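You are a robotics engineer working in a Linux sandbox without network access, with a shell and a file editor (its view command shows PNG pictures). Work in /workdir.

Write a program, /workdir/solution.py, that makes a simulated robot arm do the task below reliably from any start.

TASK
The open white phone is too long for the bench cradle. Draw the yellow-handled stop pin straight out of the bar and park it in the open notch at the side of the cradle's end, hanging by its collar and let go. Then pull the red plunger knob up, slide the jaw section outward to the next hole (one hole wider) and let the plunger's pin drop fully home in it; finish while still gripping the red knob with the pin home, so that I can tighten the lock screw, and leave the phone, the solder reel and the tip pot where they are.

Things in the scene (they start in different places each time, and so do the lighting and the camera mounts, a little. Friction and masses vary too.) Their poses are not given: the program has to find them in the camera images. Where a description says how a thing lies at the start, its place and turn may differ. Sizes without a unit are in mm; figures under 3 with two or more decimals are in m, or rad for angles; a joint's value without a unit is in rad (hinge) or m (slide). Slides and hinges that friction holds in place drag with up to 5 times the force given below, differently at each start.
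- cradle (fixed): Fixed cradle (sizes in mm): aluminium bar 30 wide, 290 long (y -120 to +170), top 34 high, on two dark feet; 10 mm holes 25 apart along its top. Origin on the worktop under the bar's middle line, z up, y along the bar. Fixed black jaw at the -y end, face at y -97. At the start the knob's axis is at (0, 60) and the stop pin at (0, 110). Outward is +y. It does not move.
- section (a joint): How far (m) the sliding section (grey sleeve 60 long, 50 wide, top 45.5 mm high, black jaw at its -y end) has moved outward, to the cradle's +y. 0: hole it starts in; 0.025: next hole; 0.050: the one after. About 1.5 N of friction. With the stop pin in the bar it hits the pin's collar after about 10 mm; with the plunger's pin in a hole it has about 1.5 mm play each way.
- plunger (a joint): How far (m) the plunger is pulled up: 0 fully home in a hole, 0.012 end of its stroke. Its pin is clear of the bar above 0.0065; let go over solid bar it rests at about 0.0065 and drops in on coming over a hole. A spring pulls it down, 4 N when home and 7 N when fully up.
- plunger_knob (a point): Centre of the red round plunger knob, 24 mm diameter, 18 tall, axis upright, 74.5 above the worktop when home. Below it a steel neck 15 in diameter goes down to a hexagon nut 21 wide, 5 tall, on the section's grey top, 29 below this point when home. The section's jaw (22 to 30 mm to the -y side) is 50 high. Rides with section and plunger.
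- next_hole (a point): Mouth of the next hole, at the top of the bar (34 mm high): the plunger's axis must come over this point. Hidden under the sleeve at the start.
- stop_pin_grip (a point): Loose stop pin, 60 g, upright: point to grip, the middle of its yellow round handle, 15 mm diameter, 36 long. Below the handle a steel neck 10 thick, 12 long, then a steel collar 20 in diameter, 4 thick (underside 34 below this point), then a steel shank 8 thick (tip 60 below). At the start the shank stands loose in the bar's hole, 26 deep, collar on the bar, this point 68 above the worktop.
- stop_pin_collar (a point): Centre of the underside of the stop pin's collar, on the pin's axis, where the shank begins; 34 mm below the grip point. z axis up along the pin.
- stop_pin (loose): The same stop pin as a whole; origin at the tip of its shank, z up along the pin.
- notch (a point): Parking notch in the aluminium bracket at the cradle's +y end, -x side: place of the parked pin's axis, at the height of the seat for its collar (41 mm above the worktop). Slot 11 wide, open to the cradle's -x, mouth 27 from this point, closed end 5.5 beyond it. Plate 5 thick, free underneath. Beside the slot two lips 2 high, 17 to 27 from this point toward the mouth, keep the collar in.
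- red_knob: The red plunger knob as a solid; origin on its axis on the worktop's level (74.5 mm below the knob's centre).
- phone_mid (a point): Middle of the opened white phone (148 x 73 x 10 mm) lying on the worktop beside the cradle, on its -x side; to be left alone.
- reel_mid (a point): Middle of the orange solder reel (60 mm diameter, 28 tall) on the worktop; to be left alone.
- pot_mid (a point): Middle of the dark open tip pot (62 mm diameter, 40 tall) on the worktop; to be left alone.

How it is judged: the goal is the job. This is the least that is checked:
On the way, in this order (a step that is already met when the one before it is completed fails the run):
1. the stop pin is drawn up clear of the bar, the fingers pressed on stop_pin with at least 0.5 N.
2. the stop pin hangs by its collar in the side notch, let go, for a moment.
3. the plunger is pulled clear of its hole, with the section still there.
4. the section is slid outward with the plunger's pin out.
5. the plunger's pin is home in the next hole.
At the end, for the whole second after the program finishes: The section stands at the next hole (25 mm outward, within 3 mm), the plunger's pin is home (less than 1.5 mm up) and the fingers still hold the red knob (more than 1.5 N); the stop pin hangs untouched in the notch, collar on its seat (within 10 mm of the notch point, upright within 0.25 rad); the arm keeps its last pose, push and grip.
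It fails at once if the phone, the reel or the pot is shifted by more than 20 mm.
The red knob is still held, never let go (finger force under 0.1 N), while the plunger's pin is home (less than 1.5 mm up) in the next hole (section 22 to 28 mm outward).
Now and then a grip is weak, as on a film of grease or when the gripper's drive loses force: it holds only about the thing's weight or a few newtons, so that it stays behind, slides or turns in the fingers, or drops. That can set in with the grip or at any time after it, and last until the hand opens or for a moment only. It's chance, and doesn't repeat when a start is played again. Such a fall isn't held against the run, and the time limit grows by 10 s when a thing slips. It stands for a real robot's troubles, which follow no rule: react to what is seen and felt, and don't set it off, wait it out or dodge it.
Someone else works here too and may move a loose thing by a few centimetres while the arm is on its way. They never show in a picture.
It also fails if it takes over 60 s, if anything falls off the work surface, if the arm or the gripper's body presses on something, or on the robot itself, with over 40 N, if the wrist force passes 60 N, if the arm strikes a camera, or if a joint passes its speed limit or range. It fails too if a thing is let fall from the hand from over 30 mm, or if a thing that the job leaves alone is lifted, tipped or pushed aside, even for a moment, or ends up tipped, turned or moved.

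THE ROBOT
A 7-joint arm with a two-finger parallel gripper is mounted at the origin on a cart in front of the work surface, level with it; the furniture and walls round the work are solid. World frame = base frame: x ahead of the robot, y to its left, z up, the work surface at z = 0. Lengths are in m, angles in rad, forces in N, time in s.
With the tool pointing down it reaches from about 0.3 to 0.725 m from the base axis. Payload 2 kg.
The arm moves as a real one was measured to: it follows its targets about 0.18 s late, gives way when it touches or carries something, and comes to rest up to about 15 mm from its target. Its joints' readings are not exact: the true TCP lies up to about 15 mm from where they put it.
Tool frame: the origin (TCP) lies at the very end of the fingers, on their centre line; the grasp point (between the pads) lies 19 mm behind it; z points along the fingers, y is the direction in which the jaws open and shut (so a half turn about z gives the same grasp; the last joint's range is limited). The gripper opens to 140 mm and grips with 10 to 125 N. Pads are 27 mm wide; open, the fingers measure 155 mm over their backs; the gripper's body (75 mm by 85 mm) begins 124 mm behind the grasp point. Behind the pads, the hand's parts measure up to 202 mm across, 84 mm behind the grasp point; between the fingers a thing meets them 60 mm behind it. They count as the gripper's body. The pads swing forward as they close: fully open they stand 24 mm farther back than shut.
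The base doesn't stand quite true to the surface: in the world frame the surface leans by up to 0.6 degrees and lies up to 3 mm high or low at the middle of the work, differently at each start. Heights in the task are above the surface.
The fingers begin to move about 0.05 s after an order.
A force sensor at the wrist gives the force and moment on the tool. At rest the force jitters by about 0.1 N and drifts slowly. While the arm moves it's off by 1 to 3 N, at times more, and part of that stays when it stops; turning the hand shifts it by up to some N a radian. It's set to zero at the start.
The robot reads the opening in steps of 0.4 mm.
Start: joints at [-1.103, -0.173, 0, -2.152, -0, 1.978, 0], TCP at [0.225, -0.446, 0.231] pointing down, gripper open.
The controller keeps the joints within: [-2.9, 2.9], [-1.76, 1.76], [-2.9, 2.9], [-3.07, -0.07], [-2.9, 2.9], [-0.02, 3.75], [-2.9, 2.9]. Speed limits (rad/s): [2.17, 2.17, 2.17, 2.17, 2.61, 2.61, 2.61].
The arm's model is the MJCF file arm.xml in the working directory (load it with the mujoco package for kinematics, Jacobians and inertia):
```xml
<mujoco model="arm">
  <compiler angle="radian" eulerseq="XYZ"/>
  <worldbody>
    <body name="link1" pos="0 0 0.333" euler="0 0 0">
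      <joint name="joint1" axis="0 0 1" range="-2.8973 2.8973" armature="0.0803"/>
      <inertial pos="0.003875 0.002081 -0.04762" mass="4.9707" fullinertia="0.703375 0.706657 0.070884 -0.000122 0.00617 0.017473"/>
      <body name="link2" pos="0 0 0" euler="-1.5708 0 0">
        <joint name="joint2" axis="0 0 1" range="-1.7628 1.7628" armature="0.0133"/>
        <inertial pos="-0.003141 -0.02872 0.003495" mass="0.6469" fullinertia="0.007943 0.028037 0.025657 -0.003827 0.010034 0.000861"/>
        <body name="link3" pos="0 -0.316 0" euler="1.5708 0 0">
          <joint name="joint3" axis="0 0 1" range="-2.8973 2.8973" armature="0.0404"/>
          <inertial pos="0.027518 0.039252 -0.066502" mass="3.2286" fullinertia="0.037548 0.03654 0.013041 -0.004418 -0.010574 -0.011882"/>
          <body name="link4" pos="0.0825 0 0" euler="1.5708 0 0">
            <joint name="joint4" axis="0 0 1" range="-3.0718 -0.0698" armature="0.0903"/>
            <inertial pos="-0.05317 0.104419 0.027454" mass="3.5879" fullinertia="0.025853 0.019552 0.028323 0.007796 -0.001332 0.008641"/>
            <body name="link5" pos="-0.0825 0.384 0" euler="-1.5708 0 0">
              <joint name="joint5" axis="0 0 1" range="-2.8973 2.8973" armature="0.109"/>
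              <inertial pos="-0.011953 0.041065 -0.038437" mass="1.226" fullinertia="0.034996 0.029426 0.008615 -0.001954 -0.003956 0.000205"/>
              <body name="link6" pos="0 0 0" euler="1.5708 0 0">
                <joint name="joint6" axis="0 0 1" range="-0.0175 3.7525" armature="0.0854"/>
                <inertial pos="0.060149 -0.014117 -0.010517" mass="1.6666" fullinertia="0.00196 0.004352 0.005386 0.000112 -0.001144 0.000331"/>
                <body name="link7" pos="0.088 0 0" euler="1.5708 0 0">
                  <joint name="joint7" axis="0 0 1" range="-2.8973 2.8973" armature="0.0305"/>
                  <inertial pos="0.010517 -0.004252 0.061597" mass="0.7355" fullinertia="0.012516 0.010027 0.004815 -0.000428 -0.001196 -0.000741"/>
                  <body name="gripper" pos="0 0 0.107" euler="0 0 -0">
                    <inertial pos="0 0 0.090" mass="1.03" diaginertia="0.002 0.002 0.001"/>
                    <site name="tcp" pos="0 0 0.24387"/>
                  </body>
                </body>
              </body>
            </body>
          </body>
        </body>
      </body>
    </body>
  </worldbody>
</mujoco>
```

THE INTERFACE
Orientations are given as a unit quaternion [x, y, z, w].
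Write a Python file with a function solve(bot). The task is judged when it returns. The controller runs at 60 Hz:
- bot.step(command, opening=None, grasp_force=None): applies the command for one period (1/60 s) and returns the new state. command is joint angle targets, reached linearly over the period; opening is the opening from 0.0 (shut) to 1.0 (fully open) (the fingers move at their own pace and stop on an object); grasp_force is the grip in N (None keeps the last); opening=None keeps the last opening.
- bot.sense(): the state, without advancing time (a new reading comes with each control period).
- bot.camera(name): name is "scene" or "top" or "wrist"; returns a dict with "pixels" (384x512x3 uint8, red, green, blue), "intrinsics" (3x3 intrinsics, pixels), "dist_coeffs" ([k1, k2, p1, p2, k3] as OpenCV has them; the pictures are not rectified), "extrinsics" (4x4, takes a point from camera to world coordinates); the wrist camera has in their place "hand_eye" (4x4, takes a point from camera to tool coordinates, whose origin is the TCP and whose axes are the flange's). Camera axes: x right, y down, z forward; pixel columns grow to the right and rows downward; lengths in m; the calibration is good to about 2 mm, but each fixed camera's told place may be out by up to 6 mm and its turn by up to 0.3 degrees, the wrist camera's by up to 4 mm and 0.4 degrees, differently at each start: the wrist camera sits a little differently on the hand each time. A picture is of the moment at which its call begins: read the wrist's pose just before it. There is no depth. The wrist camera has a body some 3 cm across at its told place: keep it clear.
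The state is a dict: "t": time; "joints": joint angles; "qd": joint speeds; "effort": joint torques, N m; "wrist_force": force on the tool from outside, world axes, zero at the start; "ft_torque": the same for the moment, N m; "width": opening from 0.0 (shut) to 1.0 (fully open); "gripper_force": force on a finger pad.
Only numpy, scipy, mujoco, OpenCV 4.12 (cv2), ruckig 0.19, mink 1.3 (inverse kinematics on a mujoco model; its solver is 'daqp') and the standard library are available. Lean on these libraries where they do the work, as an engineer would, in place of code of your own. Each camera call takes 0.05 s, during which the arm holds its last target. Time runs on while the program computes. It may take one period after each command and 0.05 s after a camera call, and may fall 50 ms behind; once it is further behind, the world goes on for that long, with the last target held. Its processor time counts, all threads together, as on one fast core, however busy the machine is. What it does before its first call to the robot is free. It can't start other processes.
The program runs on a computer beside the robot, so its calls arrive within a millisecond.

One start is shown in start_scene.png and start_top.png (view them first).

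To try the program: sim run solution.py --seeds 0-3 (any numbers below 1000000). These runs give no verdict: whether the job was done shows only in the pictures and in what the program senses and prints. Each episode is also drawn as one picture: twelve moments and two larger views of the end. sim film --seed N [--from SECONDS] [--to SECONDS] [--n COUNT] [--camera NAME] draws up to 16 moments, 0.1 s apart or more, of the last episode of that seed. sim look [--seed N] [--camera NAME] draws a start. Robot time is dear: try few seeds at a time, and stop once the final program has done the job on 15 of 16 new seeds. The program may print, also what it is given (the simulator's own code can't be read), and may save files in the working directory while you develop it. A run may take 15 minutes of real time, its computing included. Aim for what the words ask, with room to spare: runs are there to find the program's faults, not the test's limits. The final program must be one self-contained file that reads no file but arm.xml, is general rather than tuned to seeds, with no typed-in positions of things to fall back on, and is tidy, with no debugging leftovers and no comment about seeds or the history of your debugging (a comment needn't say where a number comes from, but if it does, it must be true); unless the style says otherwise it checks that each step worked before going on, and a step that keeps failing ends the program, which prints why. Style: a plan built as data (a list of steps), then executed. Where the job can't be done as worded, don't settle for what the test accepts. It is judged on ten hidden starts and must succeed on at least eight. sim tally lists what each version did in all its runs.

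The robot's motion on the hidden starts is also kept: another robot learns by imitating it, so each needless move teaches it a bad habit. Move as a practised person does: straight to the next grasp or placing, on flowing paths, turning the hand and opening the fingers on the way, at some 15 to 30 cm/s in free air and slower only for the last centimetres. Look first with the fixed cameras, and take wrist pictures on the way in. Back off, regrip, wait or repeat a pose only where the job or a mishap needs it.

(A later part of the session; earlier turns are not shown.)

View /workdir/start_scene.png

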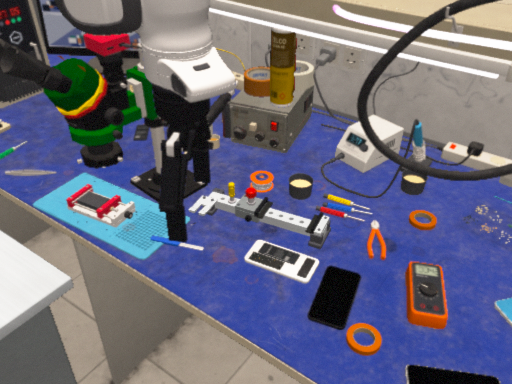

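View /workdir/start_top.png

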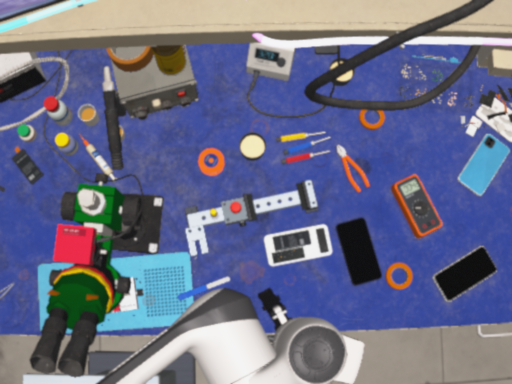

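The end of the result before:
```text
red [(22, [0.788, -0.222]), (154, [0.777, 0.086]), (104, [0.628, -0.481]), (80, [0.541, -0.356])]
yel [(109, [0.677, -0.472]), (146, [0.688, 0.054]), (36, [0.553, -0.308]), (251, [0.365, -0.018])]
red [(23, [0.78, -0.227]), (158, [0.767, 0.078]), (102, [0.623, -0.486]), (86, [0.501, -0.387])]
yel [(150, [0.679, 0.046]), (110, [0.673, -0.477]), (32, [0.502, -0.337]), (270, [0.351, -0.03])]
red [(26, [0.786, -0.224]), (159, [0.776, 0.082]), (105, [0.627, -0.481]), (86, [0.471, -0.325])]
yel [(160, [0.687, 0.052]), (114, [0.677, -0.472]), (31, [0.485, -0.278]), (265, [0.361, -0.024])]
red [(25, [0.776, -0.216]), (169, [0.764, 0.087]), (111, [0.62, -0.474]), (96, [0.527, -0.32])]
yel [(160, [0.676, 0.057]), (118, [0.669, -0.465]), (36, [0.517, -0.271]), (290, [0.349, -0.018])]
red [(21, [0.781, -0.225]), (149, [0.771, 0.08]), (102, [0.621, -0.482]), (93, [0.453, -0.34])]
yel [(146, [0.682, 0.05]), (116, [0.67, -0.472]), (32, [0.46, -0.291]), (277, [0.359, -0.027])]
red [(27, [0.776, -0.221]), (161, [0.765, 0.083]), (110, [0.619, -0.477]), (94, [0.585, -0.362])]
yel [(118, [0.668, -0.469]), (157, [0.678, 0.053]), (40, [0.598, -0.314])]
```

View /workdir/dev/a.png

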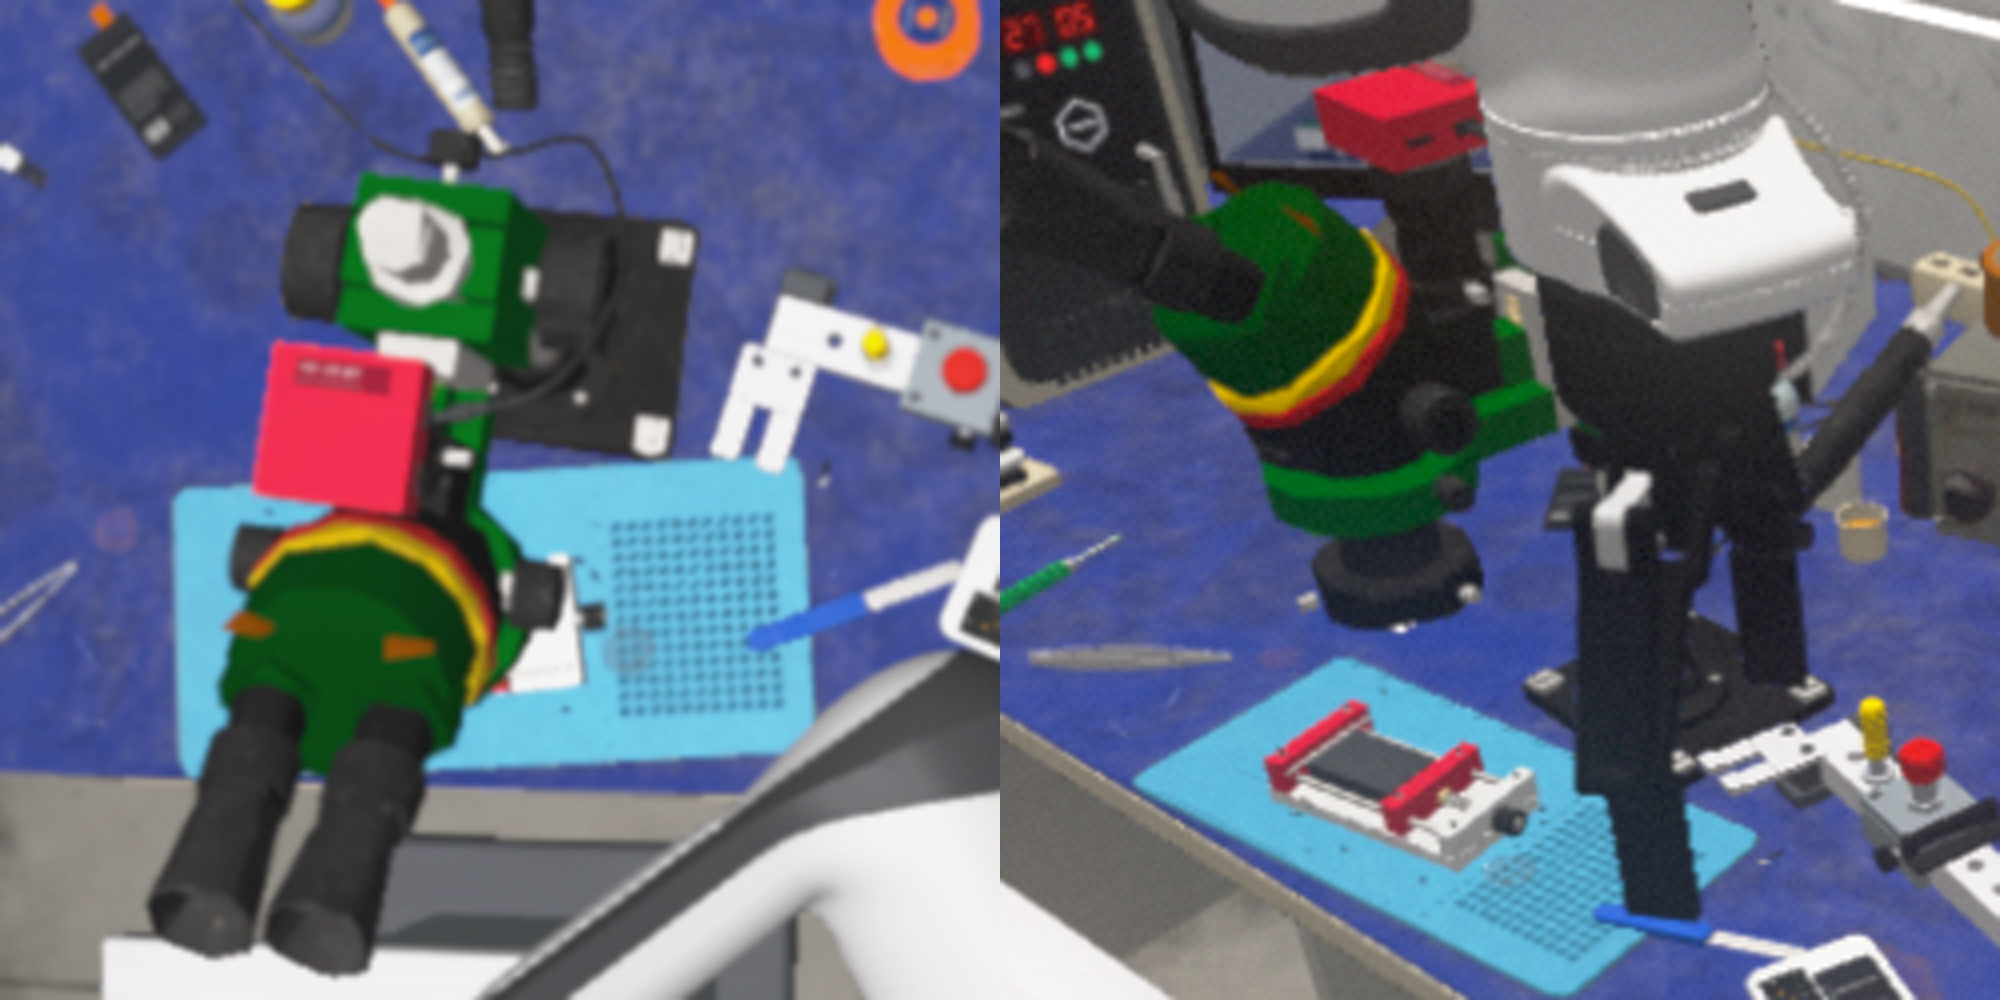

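```bash
cd /workdir; cat > dev/ex1.py <<'E'
import pickle, numpy as np, cv2, mujoco, os
from scipy.spatial.transform import Rotation as Rot
m=mujoco.MjModel.from_xml_path('arm.xml'); dd=mujoco.MjData(m)
def fk(q):
    dd.qpos[:]=q; mujoco.mj_kinematics(m,dd); mujoco.mj_comPos(m,dd)
    return dd.site_xpos[0].copy(), dd.site_xmat[0].reshape(3,3).copy()
def ik(p,R,q):
    q=q.copy()
    for i in range(5):
        a,B=fk(q); J=np.zeros((6,7)); mujoco.mj_jacSite(m,dd,J[:3],J[3:],0)
        e=np.r_[p-a,Rot.from_matrix(R@B.T).as_rotvec()]
        q+=np.linalg.pinv(J)@e
    return q
def down(y): return Rot.from_euler('z',y).as_matrix()@np.diag([1,-1,-1.])
def hit(c,uv,z):
    n=cv2.undistortPoints(np.float64([[uv]]),np.array(c['intrinsics']),np.array(c['dist_coeffs']))[0,0]
    T=np.array(c['extrinsics']); o,d=T[:3,3],T[:3,:3]@np.r_[n,1]; return o+d*(z-o[2])/d[2]
def solve(bot):
    log=[];pics=[]
    def pic(n,tag):
        s=bot.sense(); c=bot.camera(n); c['s']=s;c['name']=n;c['tag']=tag;pics.append(c);return c
    c=pic('top','start');pic('scene','start');pic('wrist','start')
    h=cv2.cvtColor(c['pixels'],cv2.COLOR_RGB2HSV).astype(int);P=[]
    for mk in (((h[...,0]<5)|(h[...,0]>172))&(h[...,1]>130)&(h[...,2]>110),(abs(h[...,0]-27)<6)&(h[...,1]>130)&(h[...,2]>130)):
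        n,l,s,ce=cv2.connectedComponentsWithStats(mk.astype('u1'))
        P.append([hit(c,ce[i],.079) for i in range(1,n) if 15<s[i,4]<140])
    k,p=min(((a,b) for a in P[0] for b in P[1]),key=lambda ab:abs(np.linalg.norm(ab[0]-ab[1])-.05))
    yaw=np.arctan2(p[1]-k[1],p[0]-k[0])-np.pi/2
    print(k,p,yaw)
    S={'q':np.array(bot.sense()['joints'])}
    S['p'],R=fk(S['q']);S['y']=np.arctan2(R[1,0],R[0,0])
    def mv(p,y,T,op=None,hold=0):
        n=int(T*60)
        for i in range(1,n+1+int(hold*60)):
            u=min(1,i/n);u=u**3*(10-15*u+6*u*u)
            S['q']=ik(S['p']+u*(p-S['p']),down(S['y']+u*(y-S['y'])),S['q'])
            s=bot.step(S['q'],op);log.append((S['q'],s))
        S['p'],S['y']=p,y
    Rz=Rot.from_euler('z',yaw).as_matrix()
    at=lambda x,y,z: np.r_[p[:2],0]+Rz@[x,y,z]
    mv(at(0,0,.17),yaw,1.6,.3,1);pic('wrist','h');pic('scene','h')
    mv(at(0,0,.11),yaw,.7,.3,1);pic('wrist','l');pic('scene','l')
    for op in (0,.107,.17,.25):
        mv(at(0,0,.11),yaw,.5,op);pic('wrist',f'o{op}')
    for v in ((.005,0,.11),(0,0,.11),(0,.005,.11),(0,0,.11),(0,0,.115),(0,0,.11)):
        mv(at(*v),yaw,.5,None,.5);pic('wrist','s')
    mv(at(-.06,0.02,.11),yaw,.8,.107,.7);pic('wrist','n');pic('scene','n')
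    mv(at(0,-.05,.11),yaw,.8,.3,.7);pic('wrist','k');pic('scene','k')
    mv(at(0,-.2,.25),yaw,1.3,.3,.5);pic('wrist','f');pic('scene','f');pic('top','f')
    mv(at(0,-.03,.25),yaw,1.3,.3,.5);pic('wrist','g')
    pickle.dump((log,pics),open(f'dev/ex1_{int(k[0]*1000)}.pkl','wb'))
E
sim run dev/ex1.py --seeds 0; ls dev pics
```

```text
seed 0: stopped at 1.62 s: joint 7 passed its speed limit (1.62 s)
  peaks (forces smoothed over 0.04 s; joint_speed as a share of its limit): {'wrist_N': 30.85, 'joint_speed': 1.12}
  printed:
    [ 0.62759211 -0.48164618  0.079     ] [ 0.67643923 -0.47221914  0.079     ] -1.3801494619288617
seed 0 drawn, picture: /workdir/pics/film_7_0.png
1 run
dev:
a.png
ex1.py
geo.py
grab.py
scene.png
start0.pkl
start1.pkl
start2.pkl
start3.pkl
start4.pkl
start5.pkl
top.png
v.py
wrist.png

pics:
film_7_0.png
```

```bash
cd /workdir; sed -i 's/if 15<s\[i,4\]<140\]/if 25<s[i,4]<140 and max(s[i,2:4])<14]/' dev/ex1.py; sim run dev/ex1.py --seeds 0; ls dev pics
```

```text
seed 0: ran (21.45 s)
  peaks (forces smoothed over 0.04 s; joint_speed as a share of its limit): {'wrist_N': 2.27, 'joint_speed': 0.29}
  printed:
    [ 0.47131898 -0.32540161  0.079     ] [ 0.48472767 -0.2779698   0.079     ] -0.275505062722895
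seed 0 drawn, picture: /workdir/pics/film_8_0.png
1 run
dev:
a.png
ex1.py
ex1_471.pkl
geo.py
grab.py
scene.png
start0.pkl
start1.pkl
start2.pkl
start3.pkl
start4.pkl
start5.pkl
top.png
v.py
wrist.png

pics:
film_7_0.png
film_8_0.png
```

```bash
cd /workdir; python3 -c "import matplotlib; print(matplotlib.__version__)"; cat > dev/v2.py <<'E'
import sys; sys.path.insert(0,'dev')
from ex1 import *
np.set_printoptions(precision=2,suppress=True,linewidth=200)
log,pics=pickle.load(open('dev/ex1_471.pkl','rb'))
g=lambda n,t:[c for c in pics if c['name']==n and c['tag']==t][0]
def grid(ims,n): return np.vstack([np.hstack(ims[i:i+n]) for i in range(0,len(ims),n)])[...,::-1]
up=lambda c:cv2.resize(c['pixels'],None,fx=2,fy=2,interpolation=cv2.INTER_CUBIC)
cv2.imwrite('dev/a.png',grid([up(g('wrist',t)) for t in ('h','o0','n','k')],2))
cv2.imwrite('dev/b.png',grid([up(g('scene',t)) for t in ('l','n','f')]+[up(g('wrist','g'))],2))
for q,s in log[::15]:
    print('%.2f'%s['t'],fk(q)[0]*1000,(fk(s['joints'])[0]-fk(q)[0])*1000,(s['joints']-q)*1000,s['wrist_force'],round(s['width']*140,1),round(s['gripper_force'],1))
E
python3 dev/v2.py
```

View /workdir/dev/a.png

View /workdir/dev/b.png

```text
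0.17 [ 225.67 -446.65  232.12] [-0.    0.   -0.01] [-0.02 -1.79  0.01 -2.34  0.02  2.33  0.03] [ 0.07  0.06 -0.02] 140.1 0.0
0.42 [ 234.86 -440.67  229.91] [-8.85 -5.8   2.18] [-10.77   0.18  -9.68   5.44  -1.91  -3.55   9.04] [-0.66 -0.37 -0.44] 88.4 0.0
0.67 [ 276.1  -413.81  220.02] [-32.81 -23.    11.6 ] [-40.61  -0.3  -35.59  29.42 -10.66 -29.2   47.01] [-1.41 -0.58  0.64] 41.9 0.0
0.92 [ 345.09 -368.89  203.48] [-50.67 -33.36  19.21] [-58.78 -29.63 -52.09  18.19 -20.88 -52.27  79.9 ] [-1.63 -0.96 -0.88] 41.9 0.0
1.17 [ 417.83 -321.53  186.04] [-51.37 -30.95  17.89] [-51.31 -69.81 -48.66 -31.48 -14.49 -39.43  91.23] [-0.46 -0.4  -0.42] 41.9 0.0
1.42 [ 468.01 -288.85  174.01] [-38.23 -12.55   8.98] [-27.41 -83.6  -27.93 -73.37   6.37  -8.33  76.12] [-1.6   0.54 -1.29] 41.9 0.0
1.67 [ 484.39 -278.19  170.08] [-14.87   4.99   3.14] [ -3.5  -48.4   -6.19 -49.01  16.6    1.25  47.03] [-0.92  0.12 -0.27] 41.9 0.0
1.92 [ 484.73 -277.97  170.  ] [-5.04  7.73  0.68] [  2.96 -23.44  -0.64 -25.91  15.12   1.36  28.61] [-1.76 -0.38 -0.11] 41.9 0.0
2.17 [ 484.73 -277.97  170.  ] [-3.91  7.07  1.36] [  2.97 -21.87  -0.65 -22.64  14.83   1.35  24.63] [-2.16 -0.17 -0.29] 41.9 0.0
2.42 [ 484.73 -277.97  170.  ] [-3.83  7.04  1.44] [  2.98 -21.87  -0.63 -22.46  14.8    1.34  24.04] [-2.17 -0.21 -0.39] 41.9 0.0
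2.67 [ 484.73 -277.97  170.  ] [-3.83  7.03  1.45] [  2.97 -21.87  -0.63 -22.44  14.79   1.35  23.96] [-2.19 -0.23 -0.26] 41.9 0.0
3.02 [ 484.73 -277.97  164.52] [-3.85  7.01  6.9 ] [  2.69 -27.44  -0.65 -14.55  16.75 -11.93  22.53] [-2.24 -0.4  -0.05] 41.9 0.0
3.27 [ 484.73 -277.97  129.54] [-1.63  5.14 33.45] [  0.62 -50.54   0.2   29.33  26.56 -78.34  11.85] [-1.97 -0.41  1.56] 41.9 0.0
3.52 [ 484.73 -277.97  110.06] [ 0.98  3.24 17.12] [ -0.99 -20.27   1.55  23.61  21.45 -48.71   4.51] [-1.86 -0.14 -1.19] 41.9 0.0
3.77 [ 484.73 -277.97  110.  ] [1.39 3.59 1.2 ] [ -1.     6.69   1.55  14.59  15.46 -19.2    4.5 ] [-2.25 -0.43 -0.48] 41.9 0.0
4.02 [ 484.73 -277.97  110.  ] [1.87 3.33 1.33] [ -1.     6.67   1.55  14.55  15.46 -17.59   4.49] [-2.38 -0.42 -0.01] 41.9 0.0
4.27 [ 484.73 -277.97  110.  ] [1.92 3.3  1.34] [ -1.     6.69   1.55  14.57  15.46 -17.43   4.47] [-2.3  -0.38 -0.06] 41.9 0.0
4.52 [ 484.73 -277.97  110.  ] [1.93 3.3  1.35] [ -0.99   6.68   1.55  14.58  15.44 -17.43   4.49] [-2.28 -0.42 -0.14] 41.9 0.0
4.87 [ 484.73 -277.97  110.  ] [1.93 3.31 1.34] [ -1.     6.7    1.56  14.57  15.47 -17.43   4.49] [-2.27 -0.4   0.04] 2.9 0.0
5.12 [ 484.73 -277.97  110.  ] [1.93 3.29 1.36] [ -0.99   6.67   1.55  14.59  15.46 -17.45   4.5 ] [-2.29 -0.39 -0.02] 0.0 0.0
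5.42 [ 484.73 -277.97  110.  ] [1.93 3.31 1.34] [ -0.99   6.68   1.56  14.57  15.47 -17.43   4.5 ] [-2.21 -0.35 -0.08] 14.8 0.0
5.67 [ 484.73 -277.97  110.  ] [1.92 3.3  1.34] [ -1.     6.68   1.55  14.55  15.47 -17.43   4.47] [-2.24 -0.38  0.08] 14.8 0.0
5.97 [ 484.73 -277.97  110.  ] [1.94 3.3  1.35] [ -0.99   6.67   1.55  14.57  15.46 -17.42   4.5 ] [-2.27 -0.45  0.06] 23.8 0.0
6.22 [ 484.73 -277.97  110.  ] [1.93 3.3  1.35] [ -0.99   6.66   1.55  14.57  15.48 -17.44   4.48] [-2.26 -0.4  -0.08] 23.8 0.0
6.52 [ 484.73 -277.97  110.  ] [1.92 3.29 1.35] [ -1.     6.67   1.55  14.56  15.45 -17.44   4.5 ] [-2.23 -0.43 -0.01] 35.0 0.0
6.77 [ 484.73 -277.97  110.  ] [1.92 3.3  1.34] [ -1.02   6.69   1.56  14.57  15.46 -17.43   4.49] [-2.21 -0.43 -0.04] 35.0 0.0
7.07 [ 486.54 -278.48  110.  ] [0.12 3.81 1.34] [ -1.96   1.48   1.36   7.82  17.27 -15.63   2.44] [-2.25 -0.37 -0.  ] 35.0 0.0
7.32 [ 489.53 -279.33  110.  ] [-2.64  4.23  1.44] [ -3.4   -7.18   1.08  -3.39  18.66 -11.52  -0.91] [-2.16 -0.39 -0.1 ] 35.0 0.0
7.57 [ 489.54 -279.33  110.  ] [-2.37  4.3   1.48] [ -2.71  -7.2    1.09  -3.43  17.78 -10.88  -0.95] [-2.11 -0.39 -0.05] 35.0 0.0
7.82 [ 489.54 -279.33  110.  ] [-2.36  4.3   1.49] [ -2.67  -7.2    1.08  -3.43  17.72 -10.87  -0.93] [-2.14 -0.29 -0.05] 35.0 0.0
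8.12 [ 487.73 -278.82  110.  ] [-0.53  3.79  1.49] [ -1.68  -1.97   1.26   3.38  15.89 -12.68   1.1 ] [-2.19 -0.34 -0.05] 35.0 0.0
8.37 [ 484.74 -277.97  110.  ] [2.44 2.93 1.5 ] [ -0.08   6.64   1.54  14.54  12.86 -15.63   4.47] [-2.15 -0.4  -0.12] 35.0 0.0
8.62 [ 484.73 -277.97  110.  ] [2.45 2.94 1.48] [ -0.07   6.69   1.55  14.57  12.85 -15.64   4.48] [-2.23 -0.46 -0.02] 35.0 0.0
8.87 [ 484.73 -277.97  110.  ] [2.44 2.92 1.49] [ -0.11   6.67   1.55  14.57  12.86 -15.65   4.48] [-2.18 -0.36 -0.11] 35.0 0.0
9.17 [ 485.24 -276.16  110.  ] [1.94 1.15 1.48] [ -1.82   7.92   0.11  16.23  12.65 -16.09   1.37] [-2.16 -0.39 -0.03] 35.0 0.0
9.42 [ 486.08 -273.17  110.  ] [ 1.69 -0.83  1.48] [ -2.64   9.97  -2.3   18.96  12.32 -16.76  -3.85] [-2.16 -0.46 -0.  ] 35.0 0.0
9.67 [ 486.09 -273.16  110.  ] [2.59 0.75 1.5 ] [  0.55   9.94  -2.24  18.98  12.3  -16.76  -3.86] [-2.28 -0.53 -0.02] 35.0 0.0
9.92 [ 486.09 -273.16  110.  ] [2.58 0.77 1.49] [  0.58   9.96  -2.24  18.98  12.29 -16.78  -3.86] [-2.27 -0.54 -0.06] 35.0 0.0
10.22 [ 485.58 -274.97  110.  ] [3.09 2.57 1.5 ] [  2.35   8.72  -0.8   17.33  12.51 -16.35  -0.7 ] [-2.27 -0.57 -0.02] 35.0 0.0
10.47 [ 484.73 -277.96  110.  ] [3.94 5.59 1.49] [  5.28   6.68   1.63  14.57  12.85 -15.66   4.46] [-2.12 -0.49  0.03] 35.0 0.0
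10.72 [ 484.73 -277.97  110.  ] [3.94 5.59 1.49] [  5.3    6.69   1.61  14.57  12.87 -15.64   4.48] [-2.21 -0.54  0.01] 35.0 0.0
10.97 [ 484.73 -277.97  110.  ] [3.96 5.6  1.5 ] [  5.32   6.67   1.62  14.59  12.87 -15.66   4.5 ] [-2.29 -0.51  0.04] 35.0 0.0
11.27 [ 484.73 -277.97  111.88] [ 3.95  5.59 -0.39] [  5.47   9.37   1.46  12.7   11.76 -11.2    5.24] [-2.22 -0.53 -0.03] 35.0 0.0
11.52 [ 484.73 -277.97  114.99] [ 3.97  5.55 -3.4 ] [ 5.72 13.55  1.2   9.5  10.02 -3.83  6.47] [-2.24 -0.55 -0.11] 35.0 0.0
11.77 [ 484.73 -277.97  115.  ] [ 4.25  5.28 -2.43] [ 5.75 11.74  1.2   9.49 10.01 -3.83  6.46] [-2.19 -0.62 -0.03] 35.0 0.0
12.02 [ 484.73 -277.97  115.  ] [ 4.31  5.23 -2.27] [ 5.73 11.44  1.21  9.5  10.01 -3.82  6.46] [-2.12 -0.46 -0.14] 35.0 0.0
12.32 [ 484.73 -277.97  113.12] [ 4.3   5.22 -0.4 ] [ 5.57  8.82  1.36 11.43 11.06 -8.27  5.72] [-2.14 -0.47 -0.14] 35.0 0.0
12.57 [ 484.73 -277.97  110.01] [4.29 5.23 2.7 ] [  5.3    4.4    1.62  14.54  12.85 -15.61   4.5 ] [-2.17 -0.43 -0.13] 35.0 0.0
12.82 [ 484.73 -277.97  110.  ] [4.3  5.23 2.73] [  5.28   4.37   1.63  14.57  12.87 -15.65   4.46] [-2.15 -0.49 -0.14] 35.0 0.0
13.07 [ 484.73 -277.97  110.  ] [4.31 5.22 2.73] [  5.29   4.37   1.63  14.58  12.85 -15.63   4.49] [-2.06 -0.45 -0.05] 35.0 0.0
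13.37 [ 478.1  -273.46  110.  ] [10.9   0.72  2.71] [  6.64  27.17   0.49  43.81   5.09 -23.15   8.67] [-2.11 -0.48  0.07] 15.2 0.0
13.62 [ 450.56 -254.73  110.  ] [ 28.89 -13.28  -1.36] [  8.92 105.79  -2.66 130.69 -29.31 -44.07  28.1 ] [-1.75 -0.6  -0.63] 14.8 0.0
13.87 [ 432.93 -242.74  110.  ] [ 21.14 -15.65   2.3 ] [  2.07  88.09  -3.87 114.89 -37.88 -48.41  39.03] [-2.98 -0.53 -0.01] 14.8 0.0
14.12 [ 432.43 -242.4   110.  ] [ 5.68 -7.21  6.57] [  1.84  26.11  -1.89  52.23 -25.89 -40.22  36.59] [-2.48 -0.11  0.25] 14.8 0.0
14.37 [ 432.43 -242.4   110.  ] [ 4.   -6.1   6.83] [  1.83  17.77  -1.57  42.76 -23.43 -36.45  36.25] [-2.23 -0.39  0.02] 14.8 0.0
14.62 [ 432.43 -242.4   110.  ] [ 4.1  -6.15  6.85] [  1.83  17.77  -1.55  42.75 -23.42 -36.1   36.25] [-2.13 -0.47  0.  ] 14.8 0.0
14.97 [ 437.33 -253.    110.  ] [-0.62  4.35  6.91] [  8.73 -10.02   4.61  10.84 -12.61 -30.27  41.67] [-2.3  -0.42  0.  ] 41.9 0.0
15.22 [ 457.71 -297.08  110.  ] [-17.56  40.29   7.8 ] [  27.53 -116.05   21.23 -119.36   26.65    8.48   53.74] [-2.58  1.15 -0.27] 41.9 0.0
15.47 [ 470.75 -325.28  110.  ] [-13.21  27.09   7.21] [  14.35  -99.15    8.97 -112.51   26.09   34.03   37.04] [-2.06 -1.02  0.19] 41.9 0.0
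15.72 [ 471.13 -326.08  110.  ] [-1.45  6.3   0.26] [  4.16 -26.44  -1.21 -38.07  15.    27.27  24.14] [-1.71 -0.96 -0.06] 41.9 0.0
15.97 [ 471.13 -326.08  110.  ] [0.26 5.17 0.14] [  4.17 -18.23  -1.23 -26.9   14.13  21.44  23.9 ] [-2.23 -0.44 -0.16] 41.9 0.0
16.22 [ 471.13 -326.08  110.  ] [0.46 4.99 0.66] [  4.15 -18.26  -1.21 -25.47  14.11  20.01  23.83] [-2.3  -0.46 -0.11] 41.9 0.0
16.57 [ 469.68 -331.21  114.97] [ 1.9  10.1  -4.14] [  9.4  -16.37   2.06 -36.58  12.42  32.54  33.45] [-2.3  -0.15 -0.27] 41.9 0.0
16.82 [ 460.95 -362.06  144.9 ] [  9.51  32.32 -24.79] [ 33.07 -12.4   16.34 -88.05   5.01  85.54  74.  ] [-1.59  1.01 -0.57] 41.9 0.0
17.07 [ 446.83 -412.04  193.37] [ 11.8   41.45 -37.54] [  40.17  -33.38   21.15 -147.28    0.98  125.33   92.01] [-1.74 -1.   -0.73] 41.9 0.0
17.32 [ 434.83 -454.49  234.55] [  3.97  32.93 -24.22] [  25.99  -74.6    12.46 -167.43    2.47  112.2    73.07] [-2.72 -0.64  0.34] 41.9 0.0
17.57 [ 430.42 -470.08  249.67] [-2.43 14.99 -3.26] [   8.38  -64.78    1.72 -101.51    3.83   57.46   42.  ] [-2.72  0.03 -0.01] 41.9 0.0
17.82 [ 430.32 -470.43  250.  ] [-1.11  5.9   1.52] [  3.45 -34.3   -0.99 -46.58   3.88  26.91  29.66] [-2.24 -0.65  0.  ] 41.9 0.0
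18.07 [ 430.32 -470.43  250.  ] [-0.12  4.84 -0.31] [  3.48 -24.98  -0.97 -37.69   3.88  23.77  28.58] [-2.   -0.15  0.02] 41.9 0.0
18.47 [ 431.12 -467.61  250.  ] [-0.83  1.84  0.37] [  1.37 -19.5   -2.54 -28.34   3.47  20.08  24.65] [-2.14 -0.53 -0.17] 41.9 0.0
18.72 [ 439.17 -439.14  250.  ] [ -5.88 -23.18   0.32] [-16.59  30.43 -15.1   40.55  -1.02  -0.34 -13.88] [-2.83 -1.08 -0.06] 41.9 0.0
18.97 [ 454.56 -384.7   250.  ] [ -3.83 -48.01  -0.27] [-30.67  93.76 -25.84 123.   -11.48 -28.65 -68.15] [-2.54 -1.46 -0.8 ] 41.9 0.0
19.22 [ 469.34 -332.42  250.  ] [ -1.01 -41.11   2.41] [-23.14  88.2  -22.35 119.47 -23.46 -44.46 -65.  ] [-2.81 -0.17  0.92] 41.9 0.0
19.47 [ 476.14 -308.34  250.  ] [  2.64 -17.34   4.43] [ -3.32  49.04  -7.05  73.2  -24.85 -37.63 -30.89] [-2.49  0.39 -0.12] 41.9 0.0
19.72 [ 476.57 -306.84  250.  ] [ 2.14 -4.95  3.34] [  5.46  25.47   0.88  41.4  -22.67 -28.28 -10.1 ] [-2.77 -0.55  0.22] 41.9 0.0
19.97 [ 476.57 -306.84  250.  ] [ 1.66 -4.64  1.85] [  5.45  24.41   0.87  36.39 -22.68 -24.55  -8.28] [-2.21 -0.59  0.13] 41.9 0.0
Traceback (most recent call last):
  File "<string>", line 1, in <module>
    import matplotlib; print(matplotlib.__version__)
    ^^^^^^^^^^^^^^^^^
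ModuleNotFoundError: No module named 'matplotlib'
```

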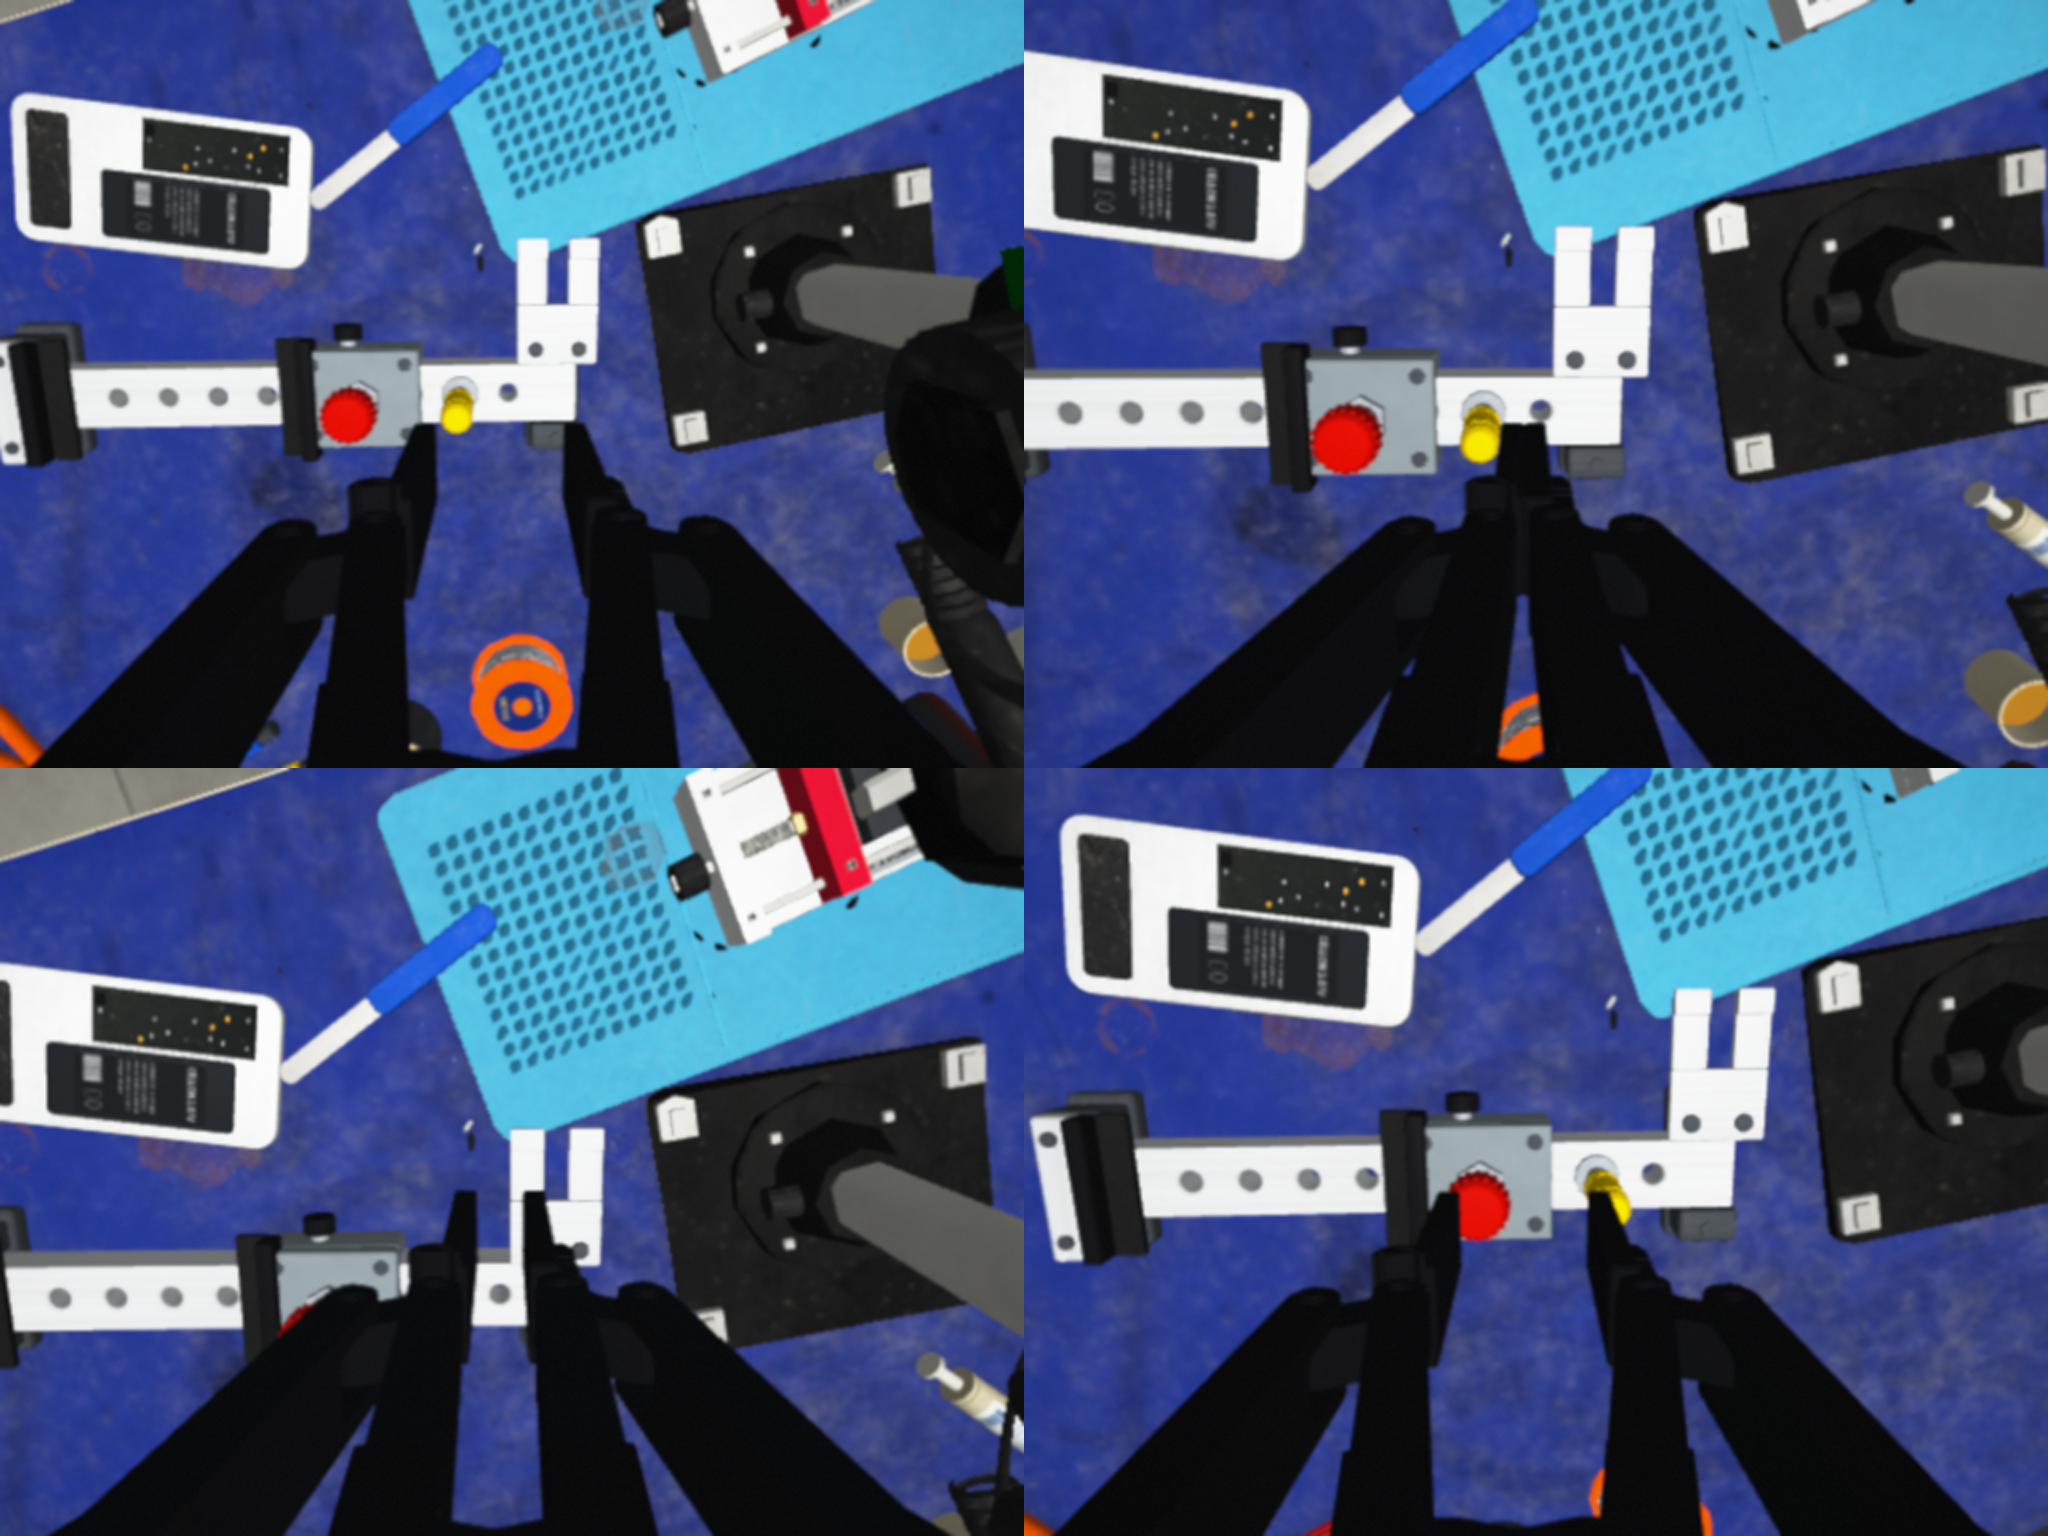

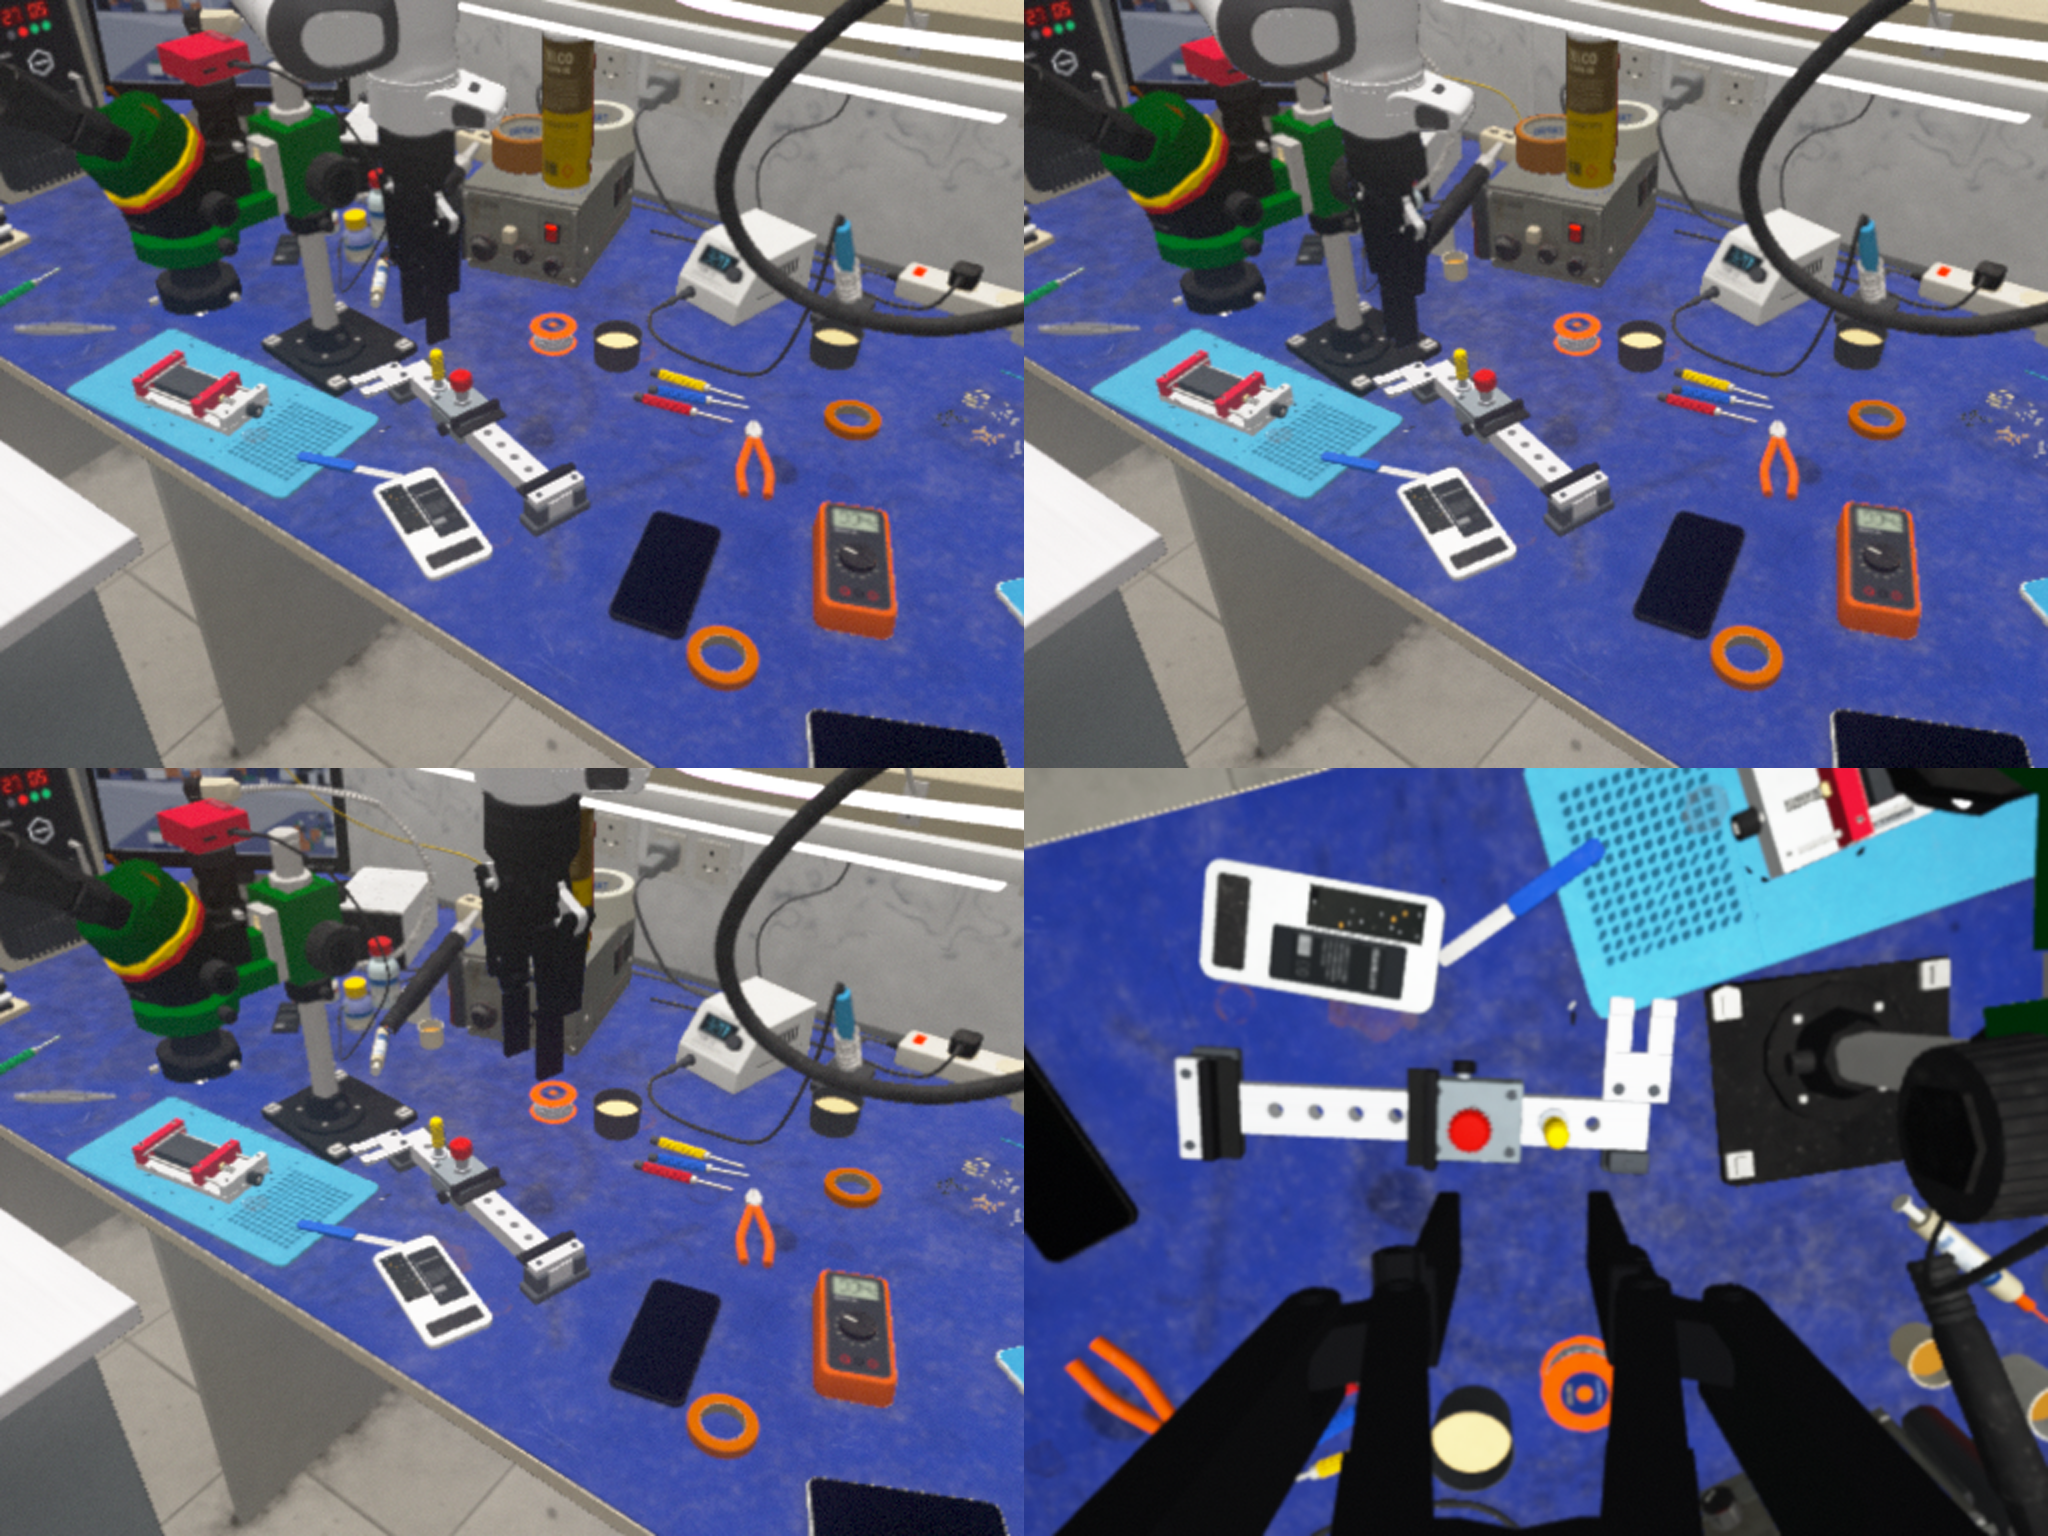

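```bash
cd /workdir; cat > dev/idn.py <<'E'
import sys; sys.path.insert(0,'dev')
from ex1 import *
np.set_printoptions(precision=3,suppress=True,linewidth=200)
log,pics=pickle.load(open('dev/ex1_471.pkl','rb'))
C=np.array([q for q,s in log]);Q=np.array([s['joints'] for q,s in log]);V=np.array([s['qd'] for q,s in log]);E=np.array([s['effort'] for q,s in log]);t=np.array([s['t'] for q,s in log])
G=[];Js=[];M=[]
for q,v in zip(Q,V):
    dd.qpos[:]=q;dd.qvel[:]=v;mujoco.mj_forward(m,dd);G.append(dd.qfrc_bias.copy());J=np.zeros((6,7)); mujoco.mj_jacSite(m,dd,J[:3],J[3:],0);Js.append(J)
G=np.array(G);Y=E-G
print('noise q',Q[290:380].std(0)*1e3,'v',V[290:380].std(0),'e',Y[290:380].std(0))
for dl in range(0,7):
    A=[];b=[]
    for i in range(10,len(Q)):
        e=C[i-dl]-Q[i];J=Js[i];v=V[i]
        A.append(np.hstack([np.diag(e),J.T*(J@e),-np.diag(v),-J.T*(J@v),np.eye(7)]));b.append(Y[i])
    A=np.vstack(A);b=np.hstack(b);x=np.linalg.lstsq(A,b,rcond=None)[0];r=(A@x-b).reshape(-1,7)
    print(dl,r.std(0));print('  Kq',x[:7],'Kx',x[7:13],'\n  Dq',x[13:20],'Dx',x[20:26],'b',x[26:])
for j in range(7):
    print(j,[ (round(Y[(V[:,j]>a)&(V[:,j]<b),j].mean(),2) if ((V[:,j]>a)&(V[:,j]<b)).any() else None) for a,b in((-1,-.2),(-.2,-.05),(-.05,-.005),(.005,.05),(.05,.2),(.2,1))])
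g=lambda n,t:[c for c in pics if c['name']==n and c['tag']==t][0]
def ray(c,uv):
    n=cv2.undistortPoints(np.float64([[uv]]),np.array(c['intrinsics']),np.array(c['dist_coeffs']))[0,0]
    T=np.array(c['extrinsics']); d=T[:3,:3]@np.r_[n,1];return T[:3,3],d/np.linalg.norm(d)
def tri(*r):
    A=sum(np.eye(3)-np.outer(d,d) for o,d in r);b=sum((np.eye(3)-np.outer(d,d))@o for o,d in r);p=np.linalg.solve(A,b);return p,[np.linalg.norm(np.cross(p-o,d)) for o,d in r]
print('focus knob',tri(ray(g('top','start'),(605/4,134+285/4)),ray(g('scene','f'),(340/2,(948-768)/2))))
print('zoom knob',tri(ray(g('top','start'),(558/4,134+597/4)),ray(g('scene','f'),(224/2,(980-768)/2))))
print('post',tri(ray(g('top','start'),(390/4,134+232/4)),ray(g('scene','f'),(284/2,(832-768)/2))))
E
python3 dev/idn.py
```

```text
noise q [0.01  0.011 0.008 0.009 0.011 0.01  0.011] v [0.    0.    0.001 0.001 0.001 0.001 0.   ] e [0.042 0.042 0.037 0.04  0.04  0.034 0.044]
0 [0.178 0.212 0.313 0.348 0.126 0.104 0.096]
  Kq [104.504  36.973 117.036  28.661  34.225  24.11   12.405] Kx [ 64.443 100.741 250.4     7.147  -6.157   9.095] 
  Dq [17.378  5.997 17.796  7.056  4.145  3.72   1.687] Dx [ 5.879 11.571 35.245  3.477 -2.008  2.199] b [-0.135  0.397 -0.255 -0.192 -0.051 -0.057  0.086]
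1 [0.145 0.172 0.31  0.277 0.114 0.083 0.083]
  Kq [114.676  40.759 130.939  30.306  34.746  25.735  12.918] Kx [ 80.796 118.035 282.756   5.09   -4.868   9.645] 
  Dq [17.313  6.737 17.865  7.308  4.219  3.685  1.699] Dx [ 7.549 13.143 36.131  2.597 -1.812  2.138] b [-0.085  0.369 -0.226 -0.15  -0.04  -0.066  0.099]
2 [0.123 0.135 0.316 0.209 0.104 0.069 0.074]
  Kq [125.426  44.767 145.858  31.189  35.349  27.451  13.353] Kx [ 98.661 136.918 318.004   2.821  -3.766  10.004] 
  Dq [16.994  7.423 17.604  7.286  4.231  3.619  1.653] Dx [ 8.834 14.512 36.486  1.616 -1.65   2.028] b [-0.028  0.337 -0.191 -0.112 -0.029 -0.075  0.108]
3 [0.127 0.114 0.334 0.168 0.098 0.066 0.069]
  Kq [136.349  48.851 160.8    31.054  36.141  29.348  13.704] Kx [116.424 156.198 354.688   0.301  -3.305  10.148] 
  Dq [16.355  7.986 16.873  6.944  4.185  3.536  1.551] Dx [ 9.399 15.429 36.059  0.608 -1.561  1.876] b [ 0.034  0.302 -0.153 -0.08  -0.019 -0.086  0.114]
4 [0.161 0.126 0.363 0.183 0.095 0.073 0.069]
  Kq [146.782  52.787 174.13   29.763  37.186  31.484  13.976] Kx [132.061 174.087 390.548  -2.431  -3.927  10.081] 
  Dq [15.333  8.352 15.539  6.282  4.07   3.438  1.395] Dx [ 8.976 15.623 34.599 -0.292 -1.545  1.693] b [ 0.094  0.264 -0.115 -0.056 -0.011 -0.097  0.116]
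5 [0.214 0.171 0.401 0.248 0.097 0.083 0.073]
  Kq [155.867  56.268 183.954  27.382  38.446  33.817  14.177] Kx [143.768 188.5   422.78   -5.217  -5.86    9.828] 
  Dq [13.888  8.442 13.554  5.355  3.865  3.307  1.194] Dx [ 7.485 14.873 31.919 -0.908 -1.544  1.493] b [ 0.148  0.226 -0.082 -0.043 -0.005 -0.11   0.116]
6 [0.274 0.232 0.443 0.331 0.103 0.093 0.08 ]
  Kq [162.754  58.942 189.051  24.199  39.771  36.187  14.314] Kx [150.638 197.658 448.558  -7.781  -8.971   9.43 ] 
  Dq [12.029  8.201 11.025  4.266  3.538  3.11   0.957] Dx [ 5.08  13.102 27.963 -1.076 -1.44   1.287] b [ 0.188  0.191 -0.059 -0.04  -0.002 -0.123  0.113]
0 [None, np.float64(-1.21), np.float64(-0.7), np.float64(0.15), np.float64(-0.05), np.float64(-0.18)]
1 [np.float64(-0.44), np.float64(-0.31), np.float64(-0.42), np.float64(1.66), np.float64(2.05), np.float64(1.52)]
2 [None, np.float64(-1.02), np.float64(-0.71), np.float64(0.22), np.float64(0.06), np.float64(-0.15)]
3 [np.float64(-1.92), np.float64(-1.74), np.float64(-1.73), np.float64(1.01), np.float64(1.19), np.float64(0.79)]
4 [None, np.float64(-0.88), np.float64(-0.87), np.float64(0.96), np.float64(0.83), None]
5 [np.float64(-0.51), np.float64(-0.51), np.float64(-0.53), np.float64(0.42), np.float64(0.44), np.float64(0.4)]
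6 [np.float64(-0.51), np.float64(-0.52), np.float64(-0.54), np.float64(0.53), np.float64(0.55), np.float64(0.57)]
focus knob (array([ 0.484, -0.164,  0.269]), [np.float64(0.0021779529009422053), np.float64(0.002177952900942246)])
zoom knob (array([ 0.341, -0.15 ,  0.286]), [np.float64(0.001333270795052458), np.float64(0.001333270795052397)])
post (array([ 0.49 , -0.092,  0.377]), [np.float64(0.0007206775845069335), np.float64(0.0007206775845068824)])
```

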